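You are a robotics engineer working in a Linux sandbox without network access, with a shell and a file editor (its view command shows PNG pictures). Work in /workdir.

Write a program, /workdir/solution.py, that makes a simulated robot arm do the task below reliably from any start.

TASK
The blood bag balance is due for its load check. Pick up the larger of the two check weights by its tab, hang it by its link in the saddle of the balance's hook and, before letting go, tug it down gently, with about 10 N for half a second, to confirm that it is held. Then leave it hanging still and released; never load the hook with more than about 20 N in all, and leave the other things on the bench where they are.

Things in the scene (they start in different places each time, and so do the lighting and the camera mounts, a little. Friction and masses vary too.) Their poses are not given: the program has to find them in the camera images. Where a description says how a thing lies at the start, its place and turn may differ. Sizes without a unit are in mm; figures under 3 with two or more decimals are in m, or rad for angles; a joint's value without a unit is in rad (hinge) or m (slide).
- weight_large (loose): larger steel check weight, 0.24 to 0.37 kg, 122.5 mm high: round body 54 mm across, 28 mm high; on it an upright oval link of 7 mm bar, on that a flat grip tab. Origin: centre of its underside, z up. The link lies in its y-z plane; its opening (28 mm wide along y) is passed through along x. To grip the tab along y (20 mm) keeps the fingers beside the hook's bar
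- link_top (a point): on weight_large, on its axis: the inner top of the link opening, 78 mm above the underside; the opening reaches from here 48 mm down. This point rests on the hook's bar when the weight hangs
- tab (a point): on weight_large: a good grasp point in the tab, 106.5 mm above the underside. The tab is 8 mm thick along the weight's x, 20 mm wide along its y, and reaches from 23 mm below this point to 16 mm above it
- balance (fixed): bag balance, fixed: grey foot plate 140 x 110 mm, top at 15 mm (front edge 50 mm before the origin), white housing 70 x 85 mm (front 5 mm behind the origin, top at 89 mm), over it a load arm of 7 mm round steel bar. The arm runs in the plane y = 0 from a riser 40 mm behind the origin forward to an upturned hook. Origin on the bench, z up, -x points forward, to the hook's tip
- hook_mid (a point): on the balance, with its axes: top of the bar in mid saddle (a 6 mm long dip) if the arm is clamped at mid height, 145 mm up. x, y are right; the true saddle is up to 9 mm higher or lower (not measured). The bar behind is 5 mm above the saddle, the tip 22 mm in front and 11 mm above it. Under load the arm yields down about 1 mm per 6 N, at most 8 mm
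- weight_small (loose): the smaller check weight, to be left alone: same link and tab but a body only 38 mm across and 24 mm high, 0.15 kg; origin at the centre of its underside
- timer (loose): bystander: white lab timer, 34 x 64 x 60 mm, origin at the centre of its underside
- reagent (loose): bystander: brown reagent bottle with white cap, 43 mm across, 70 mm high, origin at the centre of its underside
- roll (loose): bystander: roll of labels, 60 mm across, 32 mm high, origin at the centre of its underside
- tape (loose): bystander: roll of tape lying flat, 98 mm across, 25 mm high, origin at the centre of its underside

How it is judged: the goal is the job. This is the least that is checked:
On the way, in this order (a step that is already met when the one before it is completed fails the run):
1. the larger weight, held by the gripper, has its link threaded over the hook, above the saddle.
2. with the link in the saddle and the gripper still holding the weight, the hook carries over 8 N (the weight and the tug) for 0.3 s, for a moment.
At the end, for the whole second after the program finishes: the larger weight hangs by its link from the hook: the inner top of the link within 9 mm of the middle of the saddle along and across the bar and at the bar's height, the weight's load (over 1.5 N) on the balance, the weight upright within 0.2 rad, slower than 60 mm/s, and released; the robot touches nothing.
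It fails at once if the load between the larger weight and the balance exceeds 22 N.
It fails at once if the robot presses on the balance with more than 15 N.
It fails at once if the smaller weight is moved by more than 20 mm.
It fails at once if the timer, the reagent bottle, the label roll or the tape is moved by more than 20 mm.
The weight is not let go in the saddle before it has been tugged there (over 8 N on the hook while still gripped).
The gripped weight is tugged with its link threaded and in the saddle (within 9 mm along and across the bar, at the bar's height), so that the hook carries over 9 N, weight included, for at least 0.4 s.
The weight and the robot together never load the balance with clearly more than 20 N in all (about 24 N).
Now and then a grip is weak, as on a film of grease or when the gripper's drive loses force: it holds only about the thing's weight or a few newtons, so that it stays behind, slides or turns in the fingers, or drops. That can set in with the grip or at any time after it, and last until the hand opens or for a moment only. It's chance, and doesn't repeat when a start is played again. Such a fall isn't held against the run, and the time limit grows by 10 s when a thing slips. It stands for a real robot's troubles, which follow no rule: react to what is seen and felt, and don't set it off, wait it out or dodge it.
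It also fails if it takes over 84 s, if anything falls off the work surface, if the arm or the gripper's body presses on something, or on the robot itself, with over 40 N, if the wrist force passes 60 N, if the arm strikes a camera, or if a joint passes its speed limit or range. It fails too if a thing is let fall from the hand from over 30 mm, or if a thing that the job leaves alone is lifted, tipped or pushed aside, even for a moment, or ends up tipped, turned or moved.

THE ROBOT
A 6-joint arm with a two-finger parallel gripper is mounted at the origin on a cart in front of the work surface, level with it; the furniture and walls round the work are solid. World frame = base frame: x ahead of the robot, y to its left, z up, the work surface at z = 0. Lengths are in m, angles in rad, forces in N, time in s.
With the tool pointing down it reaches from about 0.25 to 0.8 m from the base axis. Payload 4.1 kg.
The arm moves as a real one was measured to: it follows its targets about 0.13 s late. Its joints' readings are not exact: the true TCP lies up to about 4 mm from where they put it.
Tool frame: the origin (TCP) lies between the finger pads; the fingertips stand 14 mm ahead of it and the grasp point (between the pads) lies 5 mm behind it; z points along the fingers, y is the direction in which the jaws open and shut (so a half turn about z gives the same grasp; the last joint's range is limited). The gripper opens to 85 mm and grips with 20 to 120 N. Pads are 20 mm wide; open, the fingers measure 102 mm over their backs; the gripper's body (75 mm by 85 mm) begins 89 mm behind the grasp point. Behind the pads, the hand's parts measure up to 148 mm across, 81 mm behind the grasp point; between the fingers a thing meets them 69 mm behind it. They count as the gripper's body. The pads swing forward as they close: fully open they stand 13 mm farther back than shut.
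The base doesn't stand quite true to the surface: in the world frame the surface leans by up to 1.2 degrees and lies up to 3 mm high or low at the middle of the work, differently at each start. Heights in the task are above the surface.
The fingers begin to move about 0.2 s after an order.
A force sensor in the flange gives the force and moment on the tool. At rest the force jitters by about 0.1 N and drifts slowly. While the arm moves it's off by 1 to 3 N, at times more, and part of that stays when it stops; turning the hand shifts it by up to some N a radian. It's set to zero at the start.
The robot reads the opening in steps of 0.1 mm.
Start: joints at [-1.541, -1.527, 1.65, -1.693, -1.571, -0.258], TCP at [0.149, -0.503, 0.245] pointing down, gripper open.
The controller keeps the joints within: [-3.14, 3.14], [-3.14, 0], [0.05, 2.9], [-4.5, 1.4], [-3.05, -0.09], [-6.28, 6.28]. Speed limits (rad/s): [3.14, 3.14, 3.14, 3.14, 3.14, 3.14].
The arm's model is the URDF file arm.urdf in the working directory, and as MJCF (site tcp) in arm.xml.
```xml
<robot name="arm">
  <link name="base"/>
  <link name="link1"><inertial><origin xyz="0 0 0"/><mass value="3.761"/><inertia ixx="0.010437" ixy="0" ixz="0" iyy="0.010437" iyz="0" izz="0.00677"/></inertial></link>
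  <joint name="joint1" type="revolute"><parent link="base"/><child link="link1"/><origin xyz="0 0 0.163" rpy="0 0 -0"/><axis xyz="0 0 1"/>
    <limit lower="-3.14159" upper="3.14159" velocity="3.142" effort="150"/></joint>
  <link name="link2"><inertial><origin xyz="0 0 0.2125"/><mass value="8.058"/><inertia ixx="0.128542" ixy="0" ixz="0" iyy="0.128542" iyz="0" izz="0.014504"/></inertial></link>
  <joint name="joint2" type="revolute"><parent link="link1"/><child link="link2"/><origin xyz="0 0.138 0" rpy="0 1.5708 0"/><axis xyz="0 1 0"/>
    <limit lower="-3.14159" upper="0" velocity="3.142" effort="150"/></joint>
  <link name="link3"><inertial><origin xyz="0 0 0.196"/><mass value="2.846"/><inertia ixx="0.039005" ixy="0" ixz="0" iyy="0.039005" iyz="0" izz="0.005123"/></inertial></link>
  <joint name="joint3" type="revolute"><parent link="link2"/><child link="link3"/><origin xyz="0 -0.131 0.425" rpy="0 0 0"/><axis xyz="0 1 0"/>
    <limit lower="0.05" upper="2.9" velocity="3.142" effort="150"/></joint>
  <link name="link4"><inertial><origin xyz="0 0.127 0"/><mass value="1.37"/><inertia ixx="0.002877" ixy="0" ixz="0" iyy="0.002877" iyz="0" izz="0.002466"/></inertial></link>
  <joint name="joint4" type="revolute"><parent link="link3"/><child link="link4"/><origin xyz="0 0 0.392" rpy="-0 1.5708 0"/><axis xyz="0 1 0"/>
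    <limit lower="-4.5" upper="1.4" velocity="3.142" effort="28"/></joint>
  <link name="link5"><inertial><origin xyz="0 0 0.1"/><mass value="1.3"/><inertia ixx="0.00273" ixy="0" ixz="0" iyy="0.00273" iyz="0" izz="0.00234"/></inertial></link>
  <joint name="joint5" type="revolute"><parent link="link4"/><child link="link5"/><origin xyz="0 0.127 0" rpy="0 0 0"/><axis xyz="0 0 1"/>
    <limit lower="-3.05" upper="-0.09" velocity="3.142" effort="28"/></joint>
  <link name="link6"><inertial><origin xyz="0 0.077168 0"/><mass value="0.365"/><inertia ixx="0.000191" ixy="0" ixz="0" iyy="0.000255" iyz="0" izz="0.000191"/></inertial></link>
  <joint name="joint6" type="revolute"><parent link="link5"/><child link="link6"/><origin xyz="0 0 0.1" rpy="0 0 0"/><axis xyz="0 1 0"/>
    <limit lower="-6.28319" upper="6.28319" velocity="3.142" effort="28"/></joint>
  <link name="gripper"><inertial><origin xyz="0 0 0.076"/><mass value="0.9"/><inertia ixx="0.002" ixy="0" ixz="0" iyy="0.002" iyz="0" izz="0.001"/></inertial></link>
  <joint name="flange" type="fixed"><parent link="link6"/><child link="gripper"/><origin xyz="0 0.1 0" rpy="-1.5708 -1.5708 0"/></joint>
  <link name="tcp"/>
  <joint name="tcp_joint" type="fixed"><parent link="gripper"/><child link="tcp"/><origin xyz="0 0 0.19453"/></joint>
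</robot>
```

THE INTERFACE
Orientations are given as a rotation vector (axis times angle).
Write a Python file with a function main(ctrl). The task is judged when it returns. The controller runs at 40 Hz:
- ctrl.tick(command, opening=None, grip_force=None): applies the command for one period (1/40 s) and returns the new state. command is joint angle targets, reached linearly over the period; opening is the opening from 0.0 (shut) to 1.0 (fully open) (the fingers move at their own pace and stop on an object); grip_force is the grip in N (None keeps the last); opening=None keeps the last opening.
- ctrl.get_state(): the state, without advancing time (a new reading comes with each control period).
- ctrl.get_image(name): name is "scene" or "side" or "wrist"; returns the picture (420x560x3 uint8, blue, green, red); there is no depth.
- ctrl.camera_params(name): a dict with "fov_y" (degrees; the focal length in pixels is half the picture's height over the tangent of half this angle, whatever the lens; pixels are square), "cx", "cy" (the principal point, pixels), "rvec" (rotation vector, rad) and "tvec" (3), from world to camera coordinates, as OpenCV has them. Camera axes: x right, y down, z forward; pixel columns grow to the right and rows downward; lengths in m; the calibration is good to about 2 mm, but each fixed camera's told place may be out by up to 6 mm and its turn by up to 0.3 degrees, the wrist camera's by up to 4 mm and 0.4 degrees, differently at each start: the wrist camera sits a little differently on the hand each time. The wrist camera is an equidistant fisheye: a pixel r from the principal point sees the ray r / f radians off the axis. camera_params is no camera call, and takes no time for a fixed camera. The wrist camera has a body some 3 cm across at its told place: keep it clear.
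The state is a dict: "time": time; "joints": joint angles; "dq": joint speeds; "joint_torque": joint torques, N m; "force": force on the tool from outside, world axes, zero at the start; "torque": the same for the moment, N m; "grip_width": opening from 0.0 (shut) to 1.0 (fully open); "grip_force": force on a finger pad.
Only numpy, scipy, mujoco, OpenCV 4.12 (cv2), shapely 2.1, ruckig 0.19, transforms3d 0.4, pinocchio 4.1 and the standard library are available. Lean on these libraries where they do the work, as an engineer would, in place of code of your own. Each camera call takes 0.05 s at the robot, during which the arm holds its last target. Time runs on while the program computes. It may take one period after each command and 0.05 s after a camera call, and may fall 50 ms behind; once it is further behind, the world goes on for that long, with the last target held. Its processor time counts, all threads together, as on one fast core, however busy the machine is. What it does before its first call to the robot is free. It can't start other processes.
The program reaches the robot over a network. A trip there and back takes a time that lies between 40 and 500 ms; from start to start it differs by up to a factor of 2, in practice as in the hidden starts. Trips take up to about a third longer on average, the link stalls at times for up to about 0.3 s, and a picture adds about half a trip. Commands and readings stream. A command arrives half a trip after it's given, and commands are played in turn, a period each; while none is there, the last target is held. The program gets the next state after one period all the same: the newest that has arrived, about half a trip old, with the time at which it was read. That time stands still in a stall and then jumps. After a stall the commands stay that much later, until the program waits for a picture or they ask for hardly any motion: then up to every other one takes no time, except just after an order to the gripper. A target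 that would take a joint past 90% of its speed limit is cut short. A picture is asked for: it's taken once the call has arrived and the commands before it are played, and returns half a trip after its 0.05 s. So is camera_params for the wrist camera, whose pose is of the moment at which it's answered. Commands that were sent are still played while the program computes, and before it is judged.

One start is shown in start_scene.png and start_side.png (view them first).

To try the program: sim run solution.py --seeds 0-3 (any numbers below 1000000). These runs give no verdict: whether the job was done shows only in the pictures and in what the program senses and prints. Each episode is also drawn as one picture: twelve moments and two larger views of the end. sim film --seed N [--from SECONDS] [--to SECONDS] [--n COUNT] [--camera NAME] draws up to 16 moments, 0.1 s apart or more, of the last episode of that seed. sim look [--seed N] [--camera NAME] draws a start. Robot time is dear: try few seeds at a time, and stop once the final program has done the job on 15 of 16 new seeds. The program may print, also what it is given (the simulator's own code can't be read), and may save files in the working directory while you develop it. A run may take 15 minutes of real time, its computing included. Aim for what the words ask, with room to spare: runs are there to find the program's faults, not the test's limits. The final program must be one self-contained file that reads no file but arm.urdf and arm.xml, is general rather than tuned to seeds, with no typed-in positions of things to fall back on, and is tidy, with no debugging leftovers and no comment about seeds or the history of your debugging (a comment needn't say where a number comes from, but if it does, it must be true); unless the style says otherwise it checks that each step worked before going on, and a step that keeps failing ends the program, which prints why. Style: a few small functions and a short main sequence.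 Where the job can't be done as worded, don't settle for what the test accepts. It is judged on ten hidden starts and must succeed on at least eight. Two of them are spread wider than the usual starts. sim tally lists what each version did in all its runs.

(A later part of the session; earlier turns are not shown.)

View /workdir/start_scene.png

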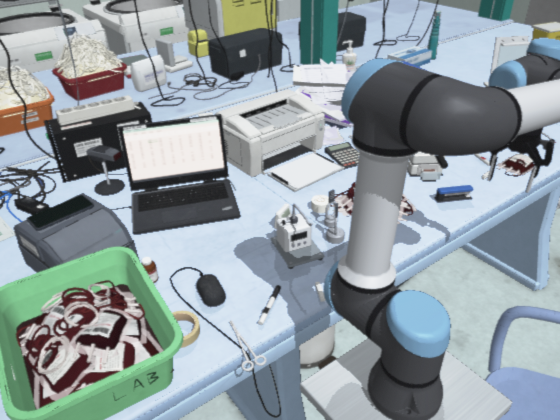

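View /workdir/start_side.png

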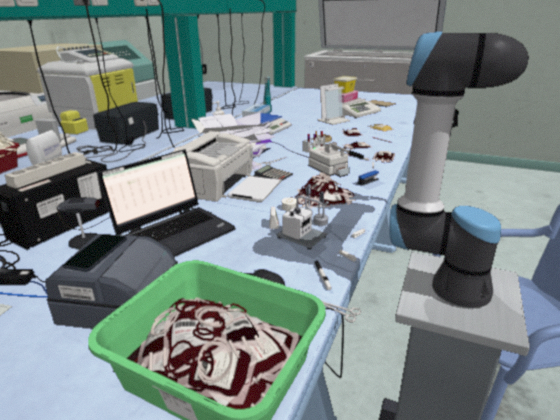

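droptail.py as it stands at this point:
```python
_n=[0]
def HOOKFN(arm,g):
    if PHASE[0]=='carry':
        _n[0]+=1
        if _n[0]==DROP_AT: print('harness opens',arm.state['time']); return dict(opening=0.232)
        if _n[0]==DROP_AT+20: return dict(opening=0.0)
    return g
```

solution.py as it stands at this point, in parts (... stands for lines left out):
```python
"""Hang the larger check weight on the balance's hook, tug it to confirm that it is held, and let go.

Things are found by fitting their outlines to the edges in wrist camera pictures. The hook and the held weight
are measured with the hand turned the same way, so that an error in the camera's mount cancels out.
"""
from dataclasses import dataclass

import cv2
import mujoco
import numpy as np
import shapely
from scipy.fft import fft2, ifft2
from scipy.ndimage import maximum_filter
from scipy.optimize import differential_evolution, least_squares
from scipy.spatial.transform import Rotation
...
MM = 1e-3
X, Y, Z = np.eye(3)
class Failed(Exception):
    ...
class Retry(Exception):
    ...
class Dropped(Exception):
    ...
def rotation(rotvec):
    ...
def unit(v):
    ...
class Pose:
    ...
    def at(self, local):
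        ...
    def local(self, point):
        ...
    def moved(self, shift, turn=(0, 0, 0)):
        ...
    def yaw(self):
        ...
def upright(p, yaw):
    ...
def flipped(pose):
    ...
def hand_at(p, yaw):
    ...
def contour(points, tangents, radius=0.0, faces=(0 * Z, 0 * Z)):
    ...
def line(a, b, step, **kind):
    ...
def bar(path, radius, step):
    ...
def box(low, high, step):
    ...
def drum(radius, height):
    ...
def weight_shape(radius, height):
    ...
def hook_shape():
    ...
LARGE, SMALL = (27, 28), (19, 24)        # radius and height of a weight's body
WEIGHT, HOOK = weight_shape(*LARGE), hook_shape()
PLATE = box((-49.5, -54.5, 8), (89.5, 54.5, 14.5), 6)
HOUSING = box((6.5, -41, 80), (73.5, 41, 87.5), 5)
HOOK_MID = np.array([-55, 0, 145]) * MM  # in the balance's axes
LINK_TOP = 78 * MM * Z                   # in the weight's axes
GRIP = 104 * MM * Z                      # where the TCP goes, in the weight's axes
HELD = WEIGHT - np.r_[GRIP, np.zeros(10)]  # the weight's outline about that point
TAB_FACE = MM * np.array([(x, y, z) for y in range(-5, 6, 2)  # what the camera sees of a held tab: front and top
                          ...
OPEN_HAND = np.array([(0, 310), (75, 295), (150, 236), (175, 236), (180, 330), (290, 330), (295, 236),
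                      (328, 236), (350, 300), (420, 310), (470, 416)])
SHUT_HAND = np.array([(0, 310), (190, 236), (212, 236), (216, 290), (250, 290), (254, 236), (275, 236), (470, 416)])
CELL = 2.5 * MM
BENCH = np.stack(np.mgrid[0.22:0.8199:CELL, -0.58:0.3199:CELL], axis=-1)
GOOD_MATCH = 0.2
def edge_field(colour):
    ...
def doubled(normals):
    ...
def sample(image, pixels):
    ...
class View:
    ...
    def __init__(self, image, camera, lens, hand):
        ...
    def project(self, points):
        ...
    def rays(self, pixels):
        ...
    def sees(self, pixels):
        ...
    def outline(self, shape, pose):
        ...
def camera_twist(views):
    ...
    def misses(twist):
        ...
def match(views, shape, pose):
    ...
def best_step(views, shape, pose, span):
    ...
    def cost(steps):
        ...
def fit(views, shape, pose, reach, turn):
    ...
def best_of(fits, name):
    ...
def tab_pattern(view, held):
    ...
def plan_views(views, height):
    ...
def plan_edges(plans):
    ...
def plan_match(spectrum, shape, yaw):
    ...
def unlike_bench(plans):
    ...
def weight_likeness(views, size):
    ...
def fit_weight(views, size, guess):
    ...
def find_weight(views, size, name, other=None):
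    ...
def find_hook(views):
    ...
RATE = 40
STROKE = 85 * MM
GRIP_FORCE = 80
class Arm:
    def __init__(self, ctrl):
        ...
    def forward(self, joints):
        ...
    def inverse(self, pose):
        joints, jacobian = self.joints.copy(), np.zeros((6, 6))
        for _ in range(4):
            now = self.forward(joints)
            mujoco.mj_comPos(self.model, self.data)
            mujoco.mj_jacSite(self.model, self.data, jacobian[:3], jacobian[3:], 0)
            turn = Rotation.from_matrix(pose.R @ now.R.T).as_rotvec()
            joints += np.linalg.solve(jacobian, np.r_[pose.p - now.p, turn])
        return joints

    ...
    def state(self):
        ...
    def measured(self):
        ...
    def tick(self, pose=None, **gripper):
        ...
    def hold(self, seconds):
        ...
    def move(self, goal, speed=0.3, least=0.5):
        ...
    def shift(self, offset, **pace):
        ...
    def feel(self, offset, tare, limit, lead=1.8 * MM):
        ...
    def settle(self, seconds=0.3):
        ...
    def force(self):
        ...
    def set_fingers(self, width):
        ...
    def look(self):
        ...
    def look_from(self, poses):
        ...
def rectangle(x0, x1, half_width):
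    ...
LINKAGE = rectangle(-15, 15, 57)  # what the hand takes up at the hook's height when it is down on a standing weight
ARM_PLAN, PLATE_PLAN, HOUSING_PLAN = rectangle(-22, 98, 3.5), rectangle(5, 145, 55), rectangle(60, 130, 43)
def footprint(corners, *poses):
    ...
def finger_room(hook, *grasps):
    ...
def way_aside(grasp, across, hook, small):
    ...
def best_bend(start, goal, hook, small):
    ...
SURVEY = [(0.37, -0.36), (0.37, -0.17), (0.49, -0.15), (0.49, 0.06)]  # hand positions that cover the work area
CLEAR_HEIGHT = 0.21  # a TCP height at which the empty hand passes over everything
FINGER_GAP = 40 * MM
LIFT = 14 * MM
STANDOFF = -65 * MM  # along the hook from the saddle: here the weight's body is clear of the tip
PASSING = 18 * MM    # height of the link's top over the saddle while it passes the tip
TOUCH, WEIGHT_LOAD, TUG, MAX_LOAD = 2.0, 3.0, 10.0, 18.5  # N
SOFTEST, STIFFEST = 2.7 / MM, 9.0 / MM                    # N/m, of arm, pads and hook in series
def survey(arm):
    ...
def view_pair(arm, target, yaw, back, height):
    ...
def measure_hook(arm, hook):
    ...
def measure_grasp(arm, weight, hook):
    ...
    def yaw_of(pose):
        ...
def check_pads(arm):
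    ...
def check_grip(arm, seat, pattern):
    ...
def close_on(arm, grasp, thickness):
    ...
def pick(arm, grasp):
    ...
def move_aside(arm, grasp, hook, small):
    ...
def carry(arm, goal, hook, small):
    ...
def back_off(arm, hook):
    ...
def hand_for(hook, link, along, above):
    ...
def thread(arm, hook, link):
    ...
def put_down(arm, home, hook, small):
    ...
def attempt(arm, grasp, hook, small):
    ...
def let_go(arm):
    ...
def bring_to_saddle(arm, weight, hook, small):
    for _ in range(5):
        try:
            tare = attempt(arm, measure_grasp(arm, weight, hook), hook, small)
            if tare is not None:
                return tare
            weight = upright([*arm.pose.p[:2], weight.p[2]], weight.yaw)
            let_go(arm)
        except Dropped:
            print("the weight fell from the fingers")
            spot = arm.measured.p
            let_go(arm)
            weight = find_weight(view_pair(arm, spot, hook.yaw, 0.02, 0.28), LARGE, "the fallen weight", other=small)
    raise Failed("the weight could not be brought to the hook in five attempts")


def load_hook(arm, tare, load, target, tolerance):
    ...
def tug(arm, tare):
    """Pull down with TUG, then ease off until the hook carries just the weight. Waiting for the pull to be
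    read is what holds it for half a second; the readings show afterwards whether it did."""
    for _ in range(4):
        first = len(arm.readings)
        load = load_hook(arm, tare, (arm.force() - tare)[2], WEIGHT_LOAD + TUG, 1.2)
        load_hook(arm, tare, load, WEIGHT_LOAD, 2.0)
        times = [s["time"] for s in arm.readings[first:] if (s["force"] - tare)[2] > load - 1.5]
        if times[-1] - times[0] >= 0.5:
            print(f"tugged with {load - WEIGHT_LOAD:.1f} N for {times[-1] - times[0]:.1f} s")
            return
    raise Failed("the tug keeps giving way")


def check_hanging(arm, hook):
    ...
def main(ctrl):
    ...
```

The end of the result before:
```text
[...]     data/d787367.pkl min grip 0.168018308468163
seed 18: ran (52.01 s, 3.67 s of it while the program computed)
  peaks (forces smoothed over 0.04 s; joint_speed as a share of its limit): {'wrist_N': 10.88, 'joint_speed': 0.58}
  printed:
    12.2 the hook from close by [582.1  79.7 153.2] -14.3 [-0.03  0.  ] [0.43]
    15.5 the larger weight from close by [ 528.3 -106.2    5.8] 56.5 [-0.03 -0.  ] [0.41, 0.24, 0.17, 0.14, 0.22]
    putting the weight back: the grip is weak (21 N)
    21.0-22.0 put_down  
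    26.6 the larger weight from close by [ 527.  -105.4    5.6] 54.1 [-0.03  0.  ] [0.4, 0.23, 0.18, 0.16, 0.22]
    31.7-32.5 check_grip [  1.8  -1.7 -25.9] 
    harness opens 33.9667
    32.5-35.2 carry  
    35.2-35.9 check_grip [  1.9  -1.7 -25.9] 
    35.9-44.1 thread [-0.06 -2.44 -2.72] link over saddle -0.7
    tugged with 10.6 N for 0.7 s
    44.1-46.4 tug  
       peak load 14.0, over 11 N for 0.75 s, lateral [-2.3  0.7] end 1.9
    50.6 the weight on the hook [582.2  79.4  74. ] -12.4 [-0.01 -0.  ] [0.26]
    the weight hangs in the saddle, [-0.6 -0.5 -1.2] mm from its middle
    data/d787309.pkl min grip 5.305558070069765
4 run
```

```bash
cd /workdir; sed -i 's/opening=0.232/opening=0.245/' droptail.py; (cat solution.py devtail.py droptail.py; echo DROP_AT=62) > dev.py; sim run dev.py --seeds 15-18 | grep -v -e picture -e "^    [56]\.. the" -e peaks -e printed
```

```text
seed 15: ran (29.27 s, 4.58 s of it while the program computed)
    12.2 the hook from close by [443.7   8.5 152.1] -15.6 [-0.01 -0.02] [0.4]
    14.9 the larger weight from close by [ 394.1 -266.1   -2.9] 51.0 [-0.02 -0.02] [0.38, 0.23, 0.22, 0.15, 0.2]
    19.6-20.2 check_grip [ -1.4   4.8 -25.5] 
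    harness opens 21.75
    the weight fell from the fingers
    26.9 the fallen weight [551.6  19.3   2.6] 74.9 [-0.03  0.01] [0.14 0.13 0.05 0.07]
    stopped: cannot make out the fallen weight (best match 0.14)
    data/d787274.pkl min grip 0.0
seed 16: ran (29.63 s, 4.87 s of it while the program computed)
    12.1 the hook from close by [ 514.7 -106.1  153. ] -4.4 [-0.01  0.01] [0.44]
    14.9 the larger weight from close by [ 515.1 -222.6    7.2] 3.5 [0.   0.01] [0.34, 0.24, 0.2, 0.16, 0.23]
    19.9-20.5 check_grip [ -0.8   0.4 -25.5] 
    harness opens 22.0083
    20.5-22.6 carry  
    the weight fell from the fingers
    27.1 the fallen weight [ 600.4 -373.     1.3] 134.3 [-0.    0.04] [0.09 0.13 0.06 0.11]
    stopped: cannot make out the fallen weight (best match 0.13)
    data/d787305.pkl min grip 0.0
seed 17: ran (65.16 s, 5.31 s of it while the program computed)
    12.2 the hook from close by [533.8  33.8 143. ] 7.2 [-0.02 -0.02] [0.45]
    15.0 the larger weight from close by [ 472.4 -269.8    1.4] 62.8 [-0.01 -0.01] [0.39, 0.27, 0.24, 0.16, 0.23]
    19.8-20.5 check_grip [  2.6   1.1 -26.5] 
    harness opens 22.0333
    the weight fell from the fingers
    27.1 the fallen weight [ 471.6 -137.8    3.6] 41.0 [-0.   -0.02] [0.38 0.07 0.08 0.08]
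    31.4 the larger weight from close by [ 472.2 -137.8    3.5] 40.4 [-0.01 -0.01] [0.39, 0.26, 0.24, 0.15, 0.24]
    putting the weight back: the grip is weak (11 N)
    35.0-35.0 put_down  
    39.4 the larger weight from close by [ 472.6 -139.1    4.1] 38.6 [-0.01 -0.01] [0.38, 0.27, 0.17, 0.16, 0.25]
    44.5-45.1 check_grip [  3.1   1.1 -26. ] 
    45.1-47.0 carry  
    47.0-47.8 check_grip [  3.    1.1 -26. ] 
    47.8-55.5 thread [-2.23 -2.18 -2.19] link over saddle -0.8
    tugged with 9.6 N for 0.7 s
    55.5-59.6 tug  
       peak load 12.9, over 11 N for 0.74 s, lateral [-1.   1.6] end 3.4
    63.7 the weight on the hook [532.1  34.4  62.8] 8.7 [ 0.   -0.01] [0.33]
    the weight hangs in the saddle, [-1.4 -0.1 -2.2] mm from its middle
    data/d787367.pkl min grip 0.0
seed 18: ran (30.07 s, 4.37 s of it while the program computed)
    12.1 the hook from close by [582.   79.7 153. ] -14.3 [-0.03  0.  ] [0.43]
    15.2 the larger weight from close by [ 528.2 -106.4    5.3] 56.3 [-0.03  0.  ] [0.4, 0.24, 0.18, 0.12, 0.22]
    19.9-20.6 check_grip [  2.3  -1.8 -25.6] 
    harness opens 22.1417
    the weight fell from the fingers
    27.4 the fallen weight [672.9  54.9  18.7] 83.8 [-0.03 -0.01] [0.07 0.07 0.15 0.07]
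    stopped: cannot make out the fallen weight (best match 0.15)
    data/d787309.pkl min grip 0.0
4 run
```

```bash
cd /workdir; python -c "
import pickle,cv2,numpy as np
cv2.imwrite('m.png',np.vstack([np.hstack([cv2.resize(v[0][:260],None,fx=1.6,fy=1.6,interpolation=cv2.INTER_CUBIC) for v in pickle.load(open(f'data/d{f}.pkl','rb'))[0][-2:]]) for f in (787274,787305,787309)]))"; mkdir -p lying; for f in 787274 787305 787309; do cp data/d$f.pkl lying/; done; sim film --seed 18 --from 22.4 --to 23.3 --n 9 --camera scene; cp pics/$(ls -t pics | head -1) m2.png
```

View /workdir/m.png

View /workdir/m2.png

```text
picture: /workdir/pics/part_3_18.png
```

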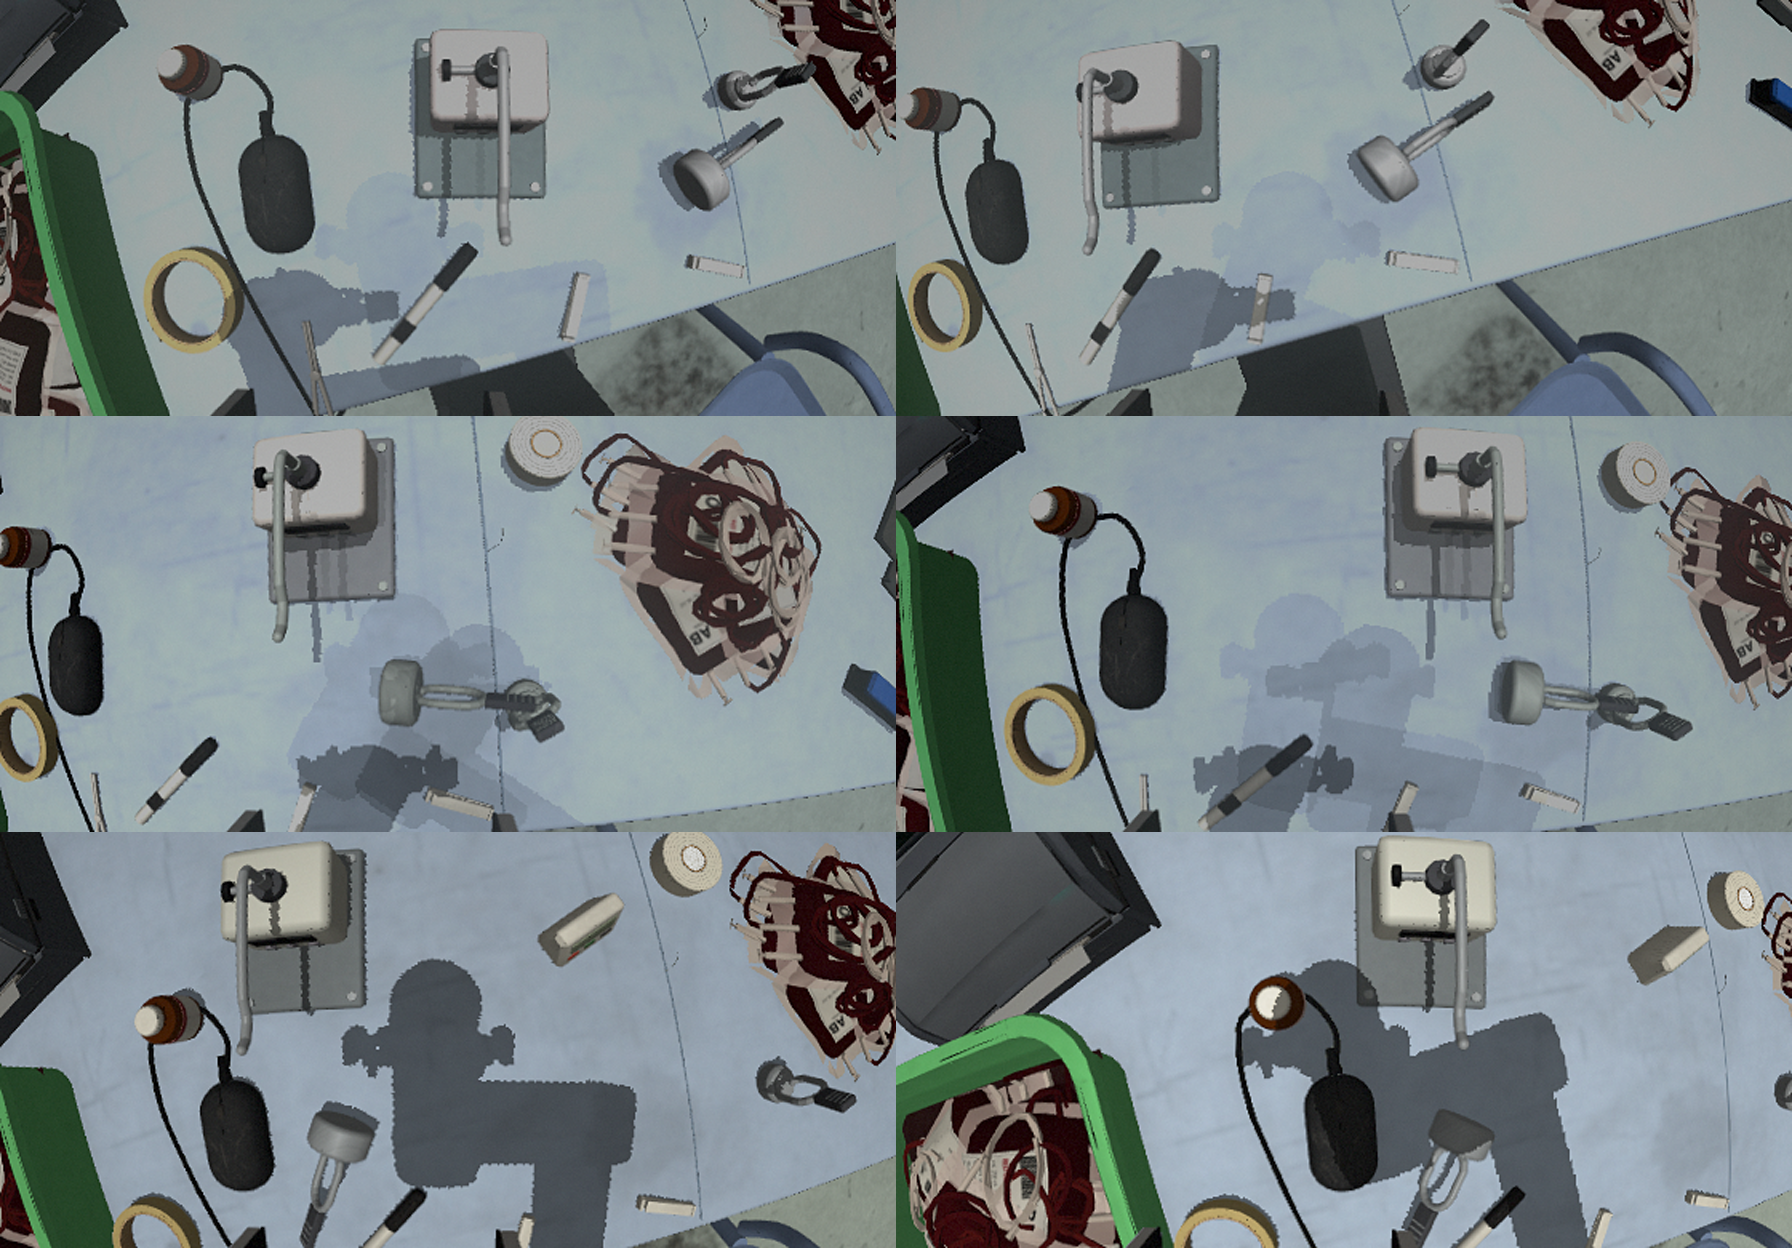

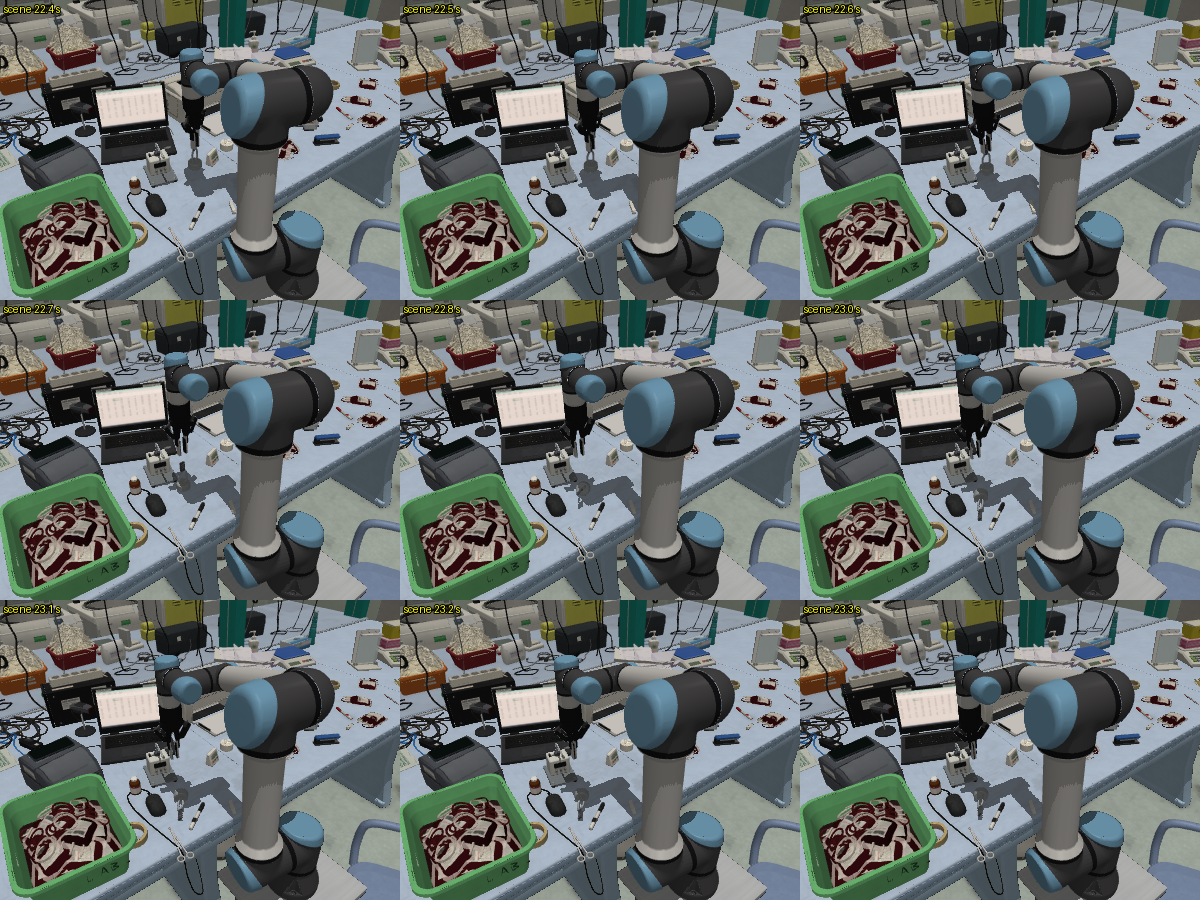

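```bash
cd /workdir; python - <<'E'
s=open('solution.py').read()
def rep(a,b):
    global s
    assert a in s,a; s=s.replace(a,b)
rep('''    for _ in range(4):
        first = len''','''    for extra in (0, 0.2, 0.4, 0.4):
        first = len''')
rep('''        load_hook(arm, tare, load, WEIGHT_LOAD, 2.0)
''','''        arm.hold(extra)
        load_hook(arm, tare, load, WEIGHT_LOAD, 2.0)
''')
rep('''            weight = find_weight(view_pair(arm, spot, hook.yaw, 0.02, 0.28), LARGE, "the fallen weight", other=small)
''','''            views = view_pair(arm, spot, hook.yaw, 0.02, 0.28)
            weight = find_weight(views, LARGE, "the fallen weight, which may have toppled", other=small)
''')
rep('''The hook and the held weight
are measured with the hand turned the same way, so that an error in the camera's mount cancels out.''','''The hook and the held weight
are measured with the hand turned the same way, so that an error in the camera's place on the hand cancels out.
A weak grip shows in the pad force or in the picture; the weight is then stood back and gripped anew.''')
rep('''cv2.imwrite''','') if 0 else None
open('solution.py','w').write(s)
E
awk 'length>120{print FILENAME":"FNR": "length}' solution.py; wc -l solution.py; sed -n '345,$p' solution.py
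```

```bash
cd /workdir; sim run solution.py --seeds 100-103
```

```text
762 solution.py

def find_hook(views):
    parts = [(plan_edges(plan_views(views, height)), shape) for height, shape in ((14.5, PLATE), (87.5, HOUSING))]
    yaws = np.radians(np.arange(-72, 73, 6))
    scores = np.array([sum(plan_match(*part, yaw) for part in parts) for yaw in yaws])
    k, i, j = np.unravel_index(scores.argmax(), scores.shape)
    guess = upright([*BENCH[i, j], 0], yaws[k])
    balance = best_of([fit(views, np.vstack([PLATE, HOUSING]), guess, (6, 6, 10), (0.02, 0.02, 0.08))], "the balance")
    return best_of([fit(views, HOOK, balance.moved(HOOK_MID), (6, 6, 14), (0, 0.02, 0.03))], "the hook")


# ---------------------------------------------------------------- arm

RATE = 40
STROKE = 85 * MM
GRIP_FORCE = 80


class Arm:
    def __init__(self, ctrl):
        self.model = mujoco.MjModel.from_xml_path("arm.xml")
        self.data = mujoco.MjData(self.model)
        self.ctrl, self.readings, self.holding = ctrl, [ctrl.get_state()], False
        self.joints = np.array(self.state["joints"])
        self.pose = self.forward(self.joints)
        self.lens = ctrl.camera_params("wrist")
        R = rotation(self.lens["rvec"]).T
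        self.mount = Pose(self.pose.local(-R @ self.lens["tvec"]), self.pose.R.T @ R)

    def forward(self, joints):
        self.data.qpos[:] = joints
        mujoco.mj_kinematics(self.model, self.data)
        return Pose(self.data.site_xpos[0].copy(), self.data.site_xmat[0].reshape(3, 3).copy())

    def inverse(self, pose):
        joints, jacobian = self.joints.copy(), np.zeros((6, 6))
        for _ in range(4):
            now = self.forward(joints)
            mujoco.mj_comPos(self.model, self.data)
            mujoco.mj_jacSite(self.model, self.data, jacobian[:3], jacobian[3:], 0)
            turn = Rotation.from_matrix(pose.R @ now.R.T).as_rotvec()
            joints += np.linalg.solve(jacobian, np.r_[pose.p - now.p, turn])
        return joints

    @property
    def state(self):
        return self.readings[-1]

    @property
    def measured(self):
        return self.forward(self.state["joints"])

    def tick(self, pose=None, **gripper):
        if pose is not None:
            self.pose, self.joints = pose, self.inverse(pose)
        self.readings.append(self.ctrl.tick(self.joints, **gripper))
        if self.holding and self.state["grip_width"] * STROKE < 1.5 * MM:
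            self.holding = False
            raise Dropped
        return self.state

    def hold(self, seconds):
        return [self.tick() for _ in range(round(seconds * RATE))]

    def move(self, goal, speed=0.3, least=0.5):
        """A straight minimum-jerk move."""
        start = self.pose
        turn = Rotation.from_matrix(start.R.T @ goal.R).as_rotvec()
        distance = np.linalg.norm(goal.p - start.p)
        seconds = max(least, 1.5 * distance / speed, 2 * np.sqrt(distance),
                      np.abs(self.inverse(goal) - self.joints).max())
        for u in np.linspace(0, 1, int(seconds * RATE) + 1)[1:]:
            u = u ** 3 * (10 - 15 * u + 6 * u * u)
            self.tick(Pose(start.p + u * (goal.p - start.p), start.R @ rotation(u * turn)))

    def shift(self, offset, **pace):
        self.move(Pose(self.pose.p + offset, self.pose.R), **pace)

    def feel(self, offset, tare, limit, lead=1.8 * MM):
        """Shift until something pushes back with limit (N), and say whether it did. The target stays within
        lead of the last reading, which bounds the force however late the readings come."""
        start, direction, length = self.pose, unit(offset), np.linalg.norm(offset)
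        sent = resistance = 0.0
        for _ in range(20 * RATE):
            done = (self.measured.p - start.p) @ direction
            resistance += 0.4 * ((tare - self.state["force"]) @ direction - resistance)
            if resistance > limit or done > length - lead / 2:
                return resistance > limit
            sent = max(sent, min(sent + 0.015 / RATE, done + lead, length))
            self.tick(Pose(start.p + sent * direction, start.R))
        raise Failed("the arm does not follow its targets")

    def settle(self, seconds=0.3):
        """Let the arm come to rest and the readings catch up with the commands."""
        self.hold(seconds)
        self.ctrl.camera_params("wrist")  # answered only when all commands have been played
        self.tick()

    def force(self):
        self.settle()
        return np.mean([state["force"] for state in self.hold(0.15)], axis=0)

    def set_fingers(self, width):
        self.holding = False
        self.tick(opening=width / STROKE, grip_force=GRIP_FORCE)

    def look(self):
        self.hold(0.35)
        image = self.ctrl.get_image("wrist")
        self.tick()
        camera = Pose(self.measured.at(self.mount.p), self.measured.R @ self.mount.R)
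        return View(image, camera, self.lens, SHUT_HAND if self.holding else OPEN_HAND)

    def look_from(self, poses):
        views = []
        for pose in poses:
            self.move(pose, speed=0.5)
            views.append(self.look())
        return views


# ---------------------------------------------------------------- room to move

def rectangle(x0, x1, half_width):
    return np.array([(x0, -half_width, 0), (x1, -half_width, 0), (x1, half_width, 0), (x0, half_width, 0)]) * MM


LINKAGE = rectangle(-15, 15, 57)  # what the hand takes up at the hook's height when it is down on a standing weight
ARM_PLAN, PLATE_PLAN, HOUSING_PLAN = rectangle(-22, 98, 3.5), rectangle(5, 145, 55), rectangle(60, 130, 43)


def footprint(corners, *poses):
    return shapely.MultiPoint(np.vstack([pose.at(corners) for pose in poses])[:, :2]).convex_hull


def finger_room(hook, *grasps):
    """The gap between the hook and the hand, down at a grasp or on its way from one to another."""
    return footprint(LINKAGE, *grasps).distance(footprint(ARM_PLAN, hook))


def way_aside(grasp, across, hook, small):
    """The least shift, made with the hand turned as across, that gives the fingers room for grasp."""
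    shifts = np.mgrid[-0.06:0.061:0.005, -0.06:0.061:0.005, 0:1].reshape(3, -1).T
    for shift in sorted(shifts, key=np.linalg.norm):
        spot = grasp.p + shift
        if (finger_room(hook, Pose(spot, grasp.R)) > 16 * MM
                and finger_room(hook, across, Pose(spot, across.R)) > 4 * MM
                and footprint(PLATE_PLAN, hook).distance(shapely.Point(spot)) > 35 * MM
                and np.linalg.norm((spot - small.p)[:2]) > 70 * MM):
            return shift
    raise Failed("there is no room to grip the weight beside the hook")


def best_bend(start, goal, hook, small):
    """Where the shortest way bends that keeps the carried weight off the balance and the smaller weight,
    or None if it is straight."""
    bends = np.vstack([goal[:2], np.mgrid[0.33:0.6:0.015, -0.45:0.25:0.015].reshape(2, -1).T])
    ways = shapely.linestrings(np.stack(np.broadcast_arrays(start[:2], bends, goal[:2]), axis=1))
    balance = footprint(ARM_PLAN, hook) | footprint(HOUSING_PLAN, hook)
    cost = shapely.length(ways)
    for obstacle, needed, wanted in ((balance, 0.033, 0.06), (shapely.Point(small.p), 0.045, 0.085)):
        gap = shapely.distance(ways, obstacle)
        cost += np.where(gap < needed, np.inf, 10 * np.maximum(wanted - gap, 0))
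    if np.isinf(cost.min()):
        raise Failed("there is no clear way between the weight and the hook")
    return bends[cost.argmin()] if cost.argmin() else None


# ---------------------------------------------------------------- the job

SURVEY = [(0.37, -0.36), (0.37, -0.17), (0.49, -0.15), (0.49, 0.06)]  # hand positions that cover the work area
CLEAR_HEIGHT = 0.21  # a TCP height at which the empty hand passes over everything
FINGER_GAP = 40 * MM
LIFT = 14 * MM
STANDOFF = -65 * MM  # along the hook from the saddle: here the weight's body is clear of the tip
PASSING = 18 * MM    # height of the link's top over the saddle while it passes the tip
TOUCH, WEIGHT_LOAD, TUG, MAX_LOAD = 2.0, 3.0, 10.0, 18.5  # N
SOFTEST, STIFFEST = 2.7 / MM, 9.0 / MM                    # N/m, of arm, pads and hook in series


def survey(arm):
    """The hook and both weights; if one cannot be made out, pictures from other places are added."""
    views = []
    for spots in (SURVEY, np.array(SURVEY[::-1]) - (0.05, 0.06)):
        views += arm.look_from([hand_at((x, y, 0.32), 0) for x, y in spots])
        twist = camera_twist(views)
        arm.mount = arm.mount.moved(0 * Z, twist)
        for view in views:
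            view.camera = view.camera.moved(0 * Z, twist)
        try:
            large = find_weight(views, LARGE, "the larger weight")
            return find_hook(views), large, find_weight(views, SMALL, "the smaller weight", other=large)
        except Failed as why:
            print(why)
    raise Failed("the survey of the bench failed twice")


def view_pair(arm, target, yaw, back, height):
    """Two pictures from either side of the target, the nearer side first."""
    frame = upright([*target[:2], height], yaw)
    poses = [flipped(frame.moved((-back, arm.mount.p[1] + side, 0))) for side in (0.095, -0.095)]
    return arm.look_from(sorted(poses, key=lambda pose: np.linalg.norm(pose.p - arm.pose.p)))


def measure_hook(arm, hook):
    views = view_pair(arm, hook.p, hook.yaw, 0.055, CLEAR_HEIGHT)
    hook = best_of([fit(views, HOOK, hook, (6, 6, 8), (0, 0.02, 0.04))], "the hook from close by")
    return upright(hook.p, hook.yaw)


def measure_grasp(arm, weight, hook):
    """The hand's pose on the tab's narrow sides: of the two possible ones, the one turned more like the hook."""
    def yaw_of(pose):
        return hook.yaw + (pose.yaw - hook.yaw + np.pi / 2) % np.pi - np.pi / 2

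    aslant = yaw_of(weight) + np.copysign(np.pi / 3, hook.yaw - yaw_of(weight))  # the link shows badly edge-on
    views = view_pair(arm, weight.p, aslant, 0.045, CLEAR_HEIGHT)
    weight = best_of(fit_weight(views, LARGE, upright(weight.p, weight.yaw)), "the larger weight from close by")
    return hand_at(weight.at(GRIP), yaw_of(weight))


def check_pads(arm):
    if arm.state["grip_force"] < 0.75 * GRIP_FORCE:
        raise Retry(f"the grip is weak ({arm.state['grip_force']:.0f} N)")


def check_grip(arm, seat, pattern):
    """Where the link's top is from the TCP, in upright axes; raises Retry unless the weight sits as when gripped."""
    view = arm.look()
    check_pads(arm)
    hand = flipped(arm.measured)
    gripped = Pose(hand.at(seat.p), hand.R @ seat.R)
    slide = max(np.arange(-2, 25, 0.5), key=lambda mm: tab_pattern(view, gripped.moved(-mm * MM * Z)) @ pattern)
    held, quality = fit([view], HELD, gripped.moved(-slide * MM * Z), (0, 0, 0), (0, 0.2, 0))
    turn = abs(held.R[:, 2] @ gripped.R[:, 0])
    if slide > 3 or turn > 0.06 or quality < 0.7 * GOOD_MATCH:
        raise Retry(f"it has moved in the fingers ({slide:.0f} mm, {turn:.2f} rad, match {quality:.2f})")
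    return hand.local(held.at(LINK_TOP - GRIP))


def close_on(arm, grasp, thickness):
    """Go down and grip the tab; returns the force reading of the empty hand."""
    arm.set_fingers(FINGER_GAP)
    arm.move(Pose(np.r_[grasp.p[:2], CLEAR_HEIGHT - 0.01], grasp.R))
    arm.move(grasp, speed=0.15)
    empty = arm.force()
    arm.set_fingers(0)
    arm.settle(0.6)
    if not -6.5 * MM < arm.state["grip_width"] * STROKE - thickness < 2 * MM:  # the pads give a little
        raise Retry("the fingers did not close on the tab")
    check_pads(arm)
    arm.holding = True
    return empty


def pick(arm, grasp):
    """Grip the tab and lift the weight just off the bench; returns how it sits and looks in the hand."""
    close_on(arm, grasp, 20 * MM)
    view, hand = arm.look(), flipped(arm.measured)
    held, _ = fit([view], HELD, hand, (7, 7, 0.5), (0.025, 0.03, 0.05))
    arm.shift(LIFT * Z)
    return Pose(hand.local(held.p), hand.R.T @ held.R), tab_pattern(view, held)


def move_aside(arm, grasp, hook, small):
    """For a weight too near the hook for the fingers: take the tab by its flat sides and lift it further off."""
    across = hand_at(grasp.p, grasp.yaw + np.copysign(np.pi / 2, hook.yaw - grasp.yaw))
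    shift = way_aside(grasp, across, hook, small)
    empty = close_on(arm, across, 8 * MM)
    arm.shift(LIFT * Z)
    if (empty - arm.force())[2] < 0.6 * WEIGHT_LOAD:
        raise Retry("it stayed behind")
    arm.shift(shift, speed=0.1)


def carry(arm, goal, hook, small):
    """Up to the goal's height, then level."""
    bend = best_bend(arm.pose.p, goal.p, hook, small)
    arm.shift((goal.p - arm.pose.p)[2] * Z, speed=0.15, least=0)
    if bend is not None:
        arm.move(Pose(np.r_[bend, goal.p[2]], goal.R), speed=0.2)
    arm.move(goal, speed=0.2)


def back_off(arm, hook):
    """If the weight is at or under the hook's tip, draw it straight out."""
    along, beside, _ = hook.local(arm.pose.p)
    if along > STANDOFF and abs(beside) < 45 * MM:
        arm.shift(hook.R @ ((STANDOFF - along) * X), speed=0.08)


def hand_for(hook, link, along, above):
    """The hand's pose that puts the link's top there, relative to the saddle."""
    return flipped(hook.moved(np.array([along, 0, above]) - link))


def thread(arm, hook, link):
    """Pass the link over the tip and lower it into the saddle; returns the force reading of the free weight."""
    arm.move(hand_for(hook, link, -28 * MM, PASSING), speed=0.08)
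    tare = arm.force()
    if arm.feel(hook.R @ (13 * MM * X), tare, 2 * TOUCH):
        raise Retry("the link struck the hook's tip")
    arm.move(hand_for(hook, link, 0, PASSING))
    if not (arm.feel((4 * MM - PASSING) * Z, tare, TOUCH) or arm.feel(-12 * MM * Z, tare, TOUCH, lead=0.9 * MM)):
        arm.move(hand_for(hook, link, 0, PASSING))
        raise Retry("the link did not meet the saddle")
    return tare


def put_down(arm, home, hook, small):
    """Stand the weight on the bench: at home if it has been carried off, else where it is."""
    if arm.pose.p[2] > home.p[2] + 2 * LIFT:
        back_off(arm, hook)
        carry(arm, Pose(np.r_[home.p[:2], arm.pose.p[2]], home.R), hook, small)
        arm.move(Pose(home.p + 30 * MM * Z, home.R), speed=0.15)
    if arm.holding:
        arm.feel((home.p - arm.pose.p)[2] * Z, arm.force(), WEIGHT_LOAD + 1)


def attempt(arm, grasp, hook, small):
    """Bring the link into the saddle and return the force tare, or stand the weight back and return None."""
    home = grasp
    try:
        if finger_room(hook, grasp) < 8 * MM:
            print("moving the weight away from the hook first")
            move_aside(arm, grasp, hook, small)
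        else:
            seat, pattern = pick(arm, grasp)
            link = check_grip(arm, seat, pattern)
            back_off(arm, hook)
            home = Pose(arm.pose.p - LIFT * Z, grasp.R)
            carry(arm, hand_for(hook, link, STANDOFF, PASSING), hook, small)
            return thread(arm, hook, check_grip(arm, seat, pattern))
    except Retry as why:
        print(f"putting the weight back: {why}")
    put_down(arm, home, hook, small)
    return None


def let_go(arm):
    arm.set_fingers(FINGER_GAP)
    arm.settle(0.6)
    if arm.state["grip_width"] * STROKE < FINGER_GAP - 5 * MM:
        raise Failed("the fingers did not open")
    arm.shift(max(CLEAR_HEIGHT - arm.pose.p[2], 60 * MM) * Z)
    arm.set_fingers(STROKE)


def bring_to_saddle(arm, weight, hook, small):
    for _ in range(5):
        try:
            tare = attempt(arm, measure_grasp(arm, weight, hook), hook, small)
            if tare is not None:
                return tare
            weight = upright([*arm.pose.p[:2], weight.p[2]], weight.yaw)
            let_go(arm)
        except Dropped:
            print("the weight fell from the fingers")
            spot = arm.measured.p
            let_go(arm)
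            views = view_pair(arm, spot, hook.yaw, 0.02, 0.28)
            weight = find_weight(views, LARGE, "the fallen weight, which may have toppled", other=small)
    raise Failed("the weight could not be brought to the hook in five attempts")


def load_hook(arm, tare, load, target, tolerance):
    """Raise or lower the hand until the hook carries target (N), in steps that cannot overload it.
    Each step shows how stiff the contact is, which sizes the next."""
    lowest, stiffness = arm.pose.p[2] - 32 * MM, (SOFTEST + STIFFEST) / 2
    for _ in range(25):
        if abs(target - load) < tolerance:
            return load
        step = min((target - load) / stiffness, (MAX_LOAD - load) / STIFFEST)
        if arm.pose.p[2] - step < lowest:
            break
        arm.shift(-step * Z, least=0.2)
        before, load = load, (arm.force() - tare)[2]
        stiffness = np.clip((load - before) / step, SOFTEST, STIFFEST)
    raise Failed(f"the hook carries {load:.1f} N and cannot be brought to {target:.0f} N")


def tug(arm, tare):
    """Pull down with TUG, then ease off until the hook carries just the weight. Waiting for the pull to be
    read is what holds it for half a second; the readings show afterwards whether it did."""
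    for extra in (0, 0.2, 0.4, 0.4):
        first = len(arm.readings)
        load = load_hook(arm, tare, (arm.force() - tare)[2], WEIGHT_LOAD + TUG, 1.2)
        arm.hold(extra)
        load_hook(arm, tare, load, WEIGHT_LOAD, 2.0)
        times = [s["time"] for s in arm.readings[first:] if (s["force"] - tare)[2] > load - 1.5]
        if times[-1] - times[0] >= 0.5:
            print(f"tugged with {load - WEIGHT_LOAD:.1f} N for {times[-1] - times[0]:.1f} s")
            return
    raise Failed("the tug keeps giving way")


def check_hanging(arm, hook):
    views = view_pair(arm, hook.p, hook.yaw, 0.03, arm.pose.p[2] + 0.02)
    found = fit(views, WEIGHT, hook.moved(-LINK_TOP), (8, 6, 6), (0.08, 0.08, 0.3))
    offset = hook.local(best_of([found], "the weight on the hook").at(LINK_TOP))
    if np.abs(offset).max() > 7 * MM:
        raise Failed(f"the weight hangs {np.round(offset / MM)} mm off the saddle")
    print(f"the weight hangs in the saddle, {np.round(offset / MM, 1)} mm from its middle")


def main(ctrl):
    arm = Arm(ctrl)
    try:
        hook, large, small = survey(arm)
        hook = measure_hook(arm, hook)
        tare = bring_to_saddle(arm, large, hook, small)
        tug(arm, tare)
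        let_go(arm)
        check_hanging(arm, hook)
    except Failed as why:
        print(f"stopped: {why}")
    except Dropped:
        print("stopped: the weight left the fingers during the tug")
```

```text
seed 100: ran (39.63 s, 3.43 s of it while the program computed)
  peaks (forces smoothed over 0.04 s; joint_speed as a share of its limit): {'wrist_N': 9.08, 'joint_speed': 0.57}
  printed:
    tugged with 9.7 N for 0.7 s
    the weight hangs in the saddle, [-0.6  0.2 -1.3] mm from its middle
seed 101: ran (51.87 s, 3.21 s of it while the program computed)
  peaks (forces smoothed over 0.04 s; joint_speed as a share of its limit): {'wrist_N': 10.06, 'joint_speed': 0.58}
  printed:
    putting the weight back: the grip is weak (55 N)
    tugged with 9.8 N for 0.7 s
    the weight hangs in the saddle, [-0.3  0.2 -0.7] mm from its middle
seed 102: ran (51.13 s, 4.86 s of it while the program computed)
  peaks (forces smoothed over 0.04 s; joint_speed as a share of its limit): {'wrist_N': 10.08, 'joint_speed': 0.58}
  printed:
    putting the weight back: the grip is weak (43 N)
    tugged with 9.6 N for 0.8 s
    the weight hangs in the saddle, [-1.  -1.  -1.9] mm from its middle
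seed 103: ran (42.2 s, 3.92 s of it while the program computed)
  peaks (forces smoothed over 0.04 s; joint_speed as a share of its limit): {'wrist_N': 9.67, 'joint_speed': 0.58}
  printed:
    tugged with 10.0 N for 0.8 s
    the weight hangs in the saddle, [-0.5 -0.  -2.3] mm from its middle
seed 100 drawn, picture: /workdir/pics/film_49_100.png
seed 101 drawn, picture: /workdir/pics/film_49_101.png
seed 102 drawn, picture: /workdir/pics/film_49_102.png
seed 103 drawn, picture: /workdir/pics/film_49_103.png
4 run
```

View /workdir/pics/film_49_102.png

```bash
cd /workdir; sim run solution.py --seeds 104-109 | grep -v printed
```

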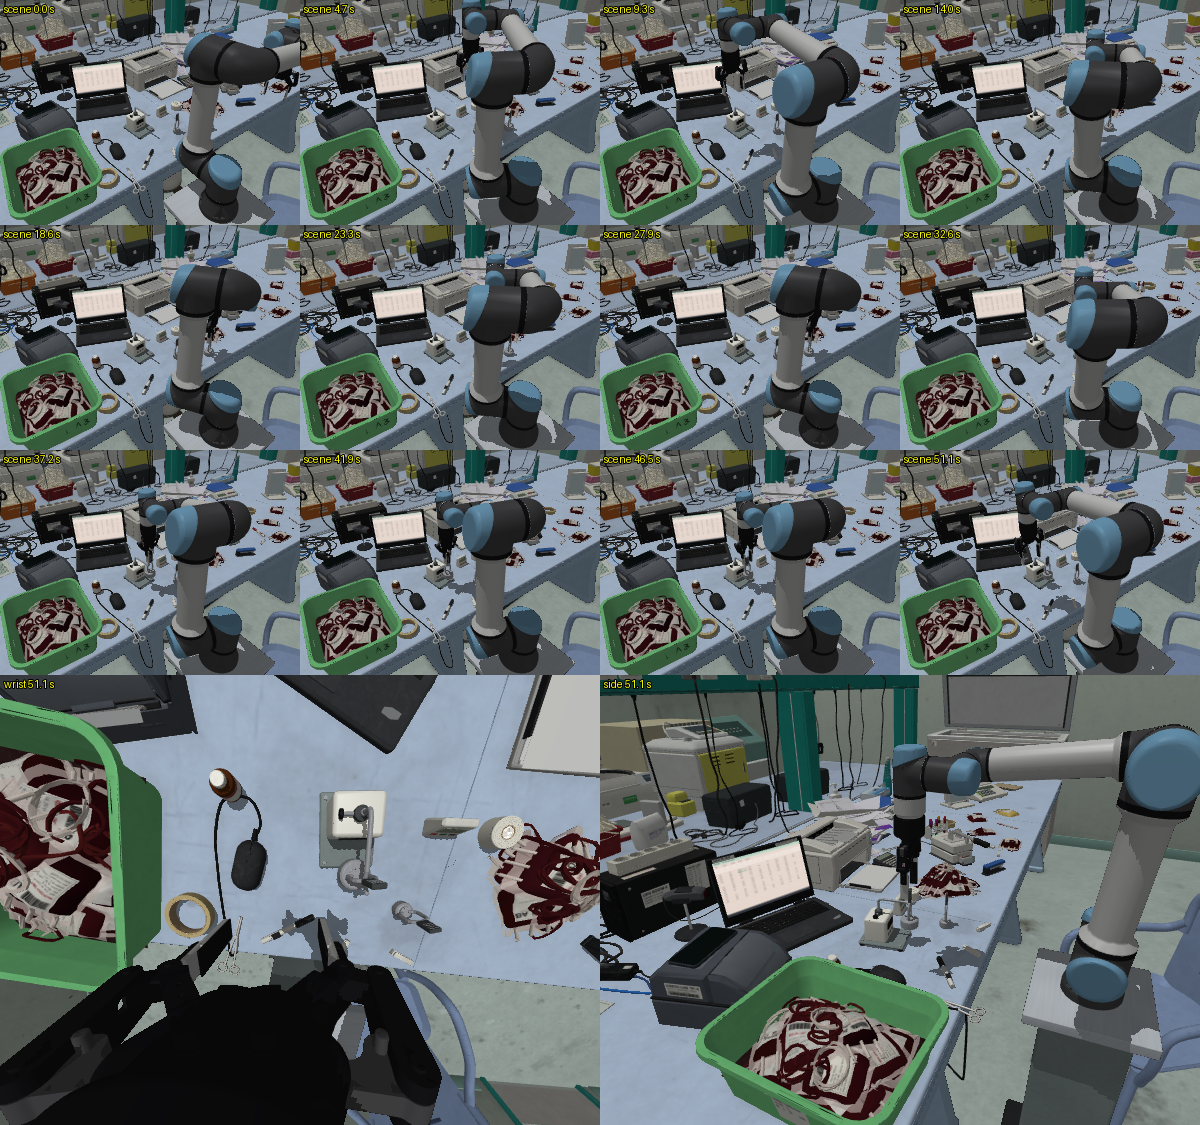

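```text
seed 104: ran (40.26 s, 3.23 s of it while the program computed)
  peaks (forces smoothed over 0.04 s; joint_speed as a share of its limit): {'wrist_N': 9.62, 'joint_speed': 0.59}
    tugged with 9.7 N for 0.8 s
    the weight hangs in the saddle, [-0.2 -0.2 -1.3] mm from its middle
seed 105: ran (43.46 s, 3.22 s of it while the program computed)
  peaks (forces smoothed over 0.04 s; joint_speed as a share of its limit): {'wrist_N': 12.57, 'joint_speed': 0.56}
    tugged with 9.7 N for 2.5 s
    the weight hangs in the saddle, [-0.5 -0.1 -0.8] mm from its middle
seed 106: ran (39.29 s, 3.57 s of it while the program computed)
  peaks (forces smoothed over 0.04 s; joint_speed as a share of its limit): {'wrist_N': 10.23, 'joint_speed': 0.58}
    tugged with 9.9 N for 0.7 s
    the weight hangs in the saddle, [ 0.2 -1.2 -1.3] mm from its middle
seed 107: ran (39.11 s, 3.16 s of it while the program computed)
  peaks (forces smoothed over 0.04 s; joint_speed as a share of its limit): {'wrist_N': 11.07, 'joint_speed': 0.59}
    tugged with 11.2 N for 0.7 s
    the weight hangs in the saddle, [-1.6  0.2 -2.1] mm from its middle
seed 108: ran (43.43 s, 3.21 s of it while the program computed)
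  peaks (forces smoothed over 0.04 s; joint_speed as a share of its limit): {'wrist_N': 10.19, 'joint_speed': 0.57}
    tugged with 9.9 N for 0.8 s
    the weight hangs in the saddle, [-0.6 -0.2 -2.7] mm from its middle
seed 109: ran (41.53 s, 3.52 s of it while the program computed)
  peaks (forces smoothed over 0.04 s; joint_speed as a share of its limit): {'wrist_N': 9.93, 'joint_speed': 0.58}
    tugged with 10.1 N for 1.4 s
    the weight hangs in the saddle, [-1.4 -0.  -2. ] mm from its middle
seed 104 drawn, picture: /workdir/pics/film_55_104.png
seed 105 drawn, picture: /workdir/pics/film_55_105.png
seed 106 drawn, picture: /workdir/pics/film_55_106.png
seed 107 drawn, picture: /workdir/pics/film_55_107.png
seed 108 drawn, picture: /workdir/pics/film_55_108.png
seed 109 drawn, picture: /workdir/pics/film_55_109.png
6 run
```

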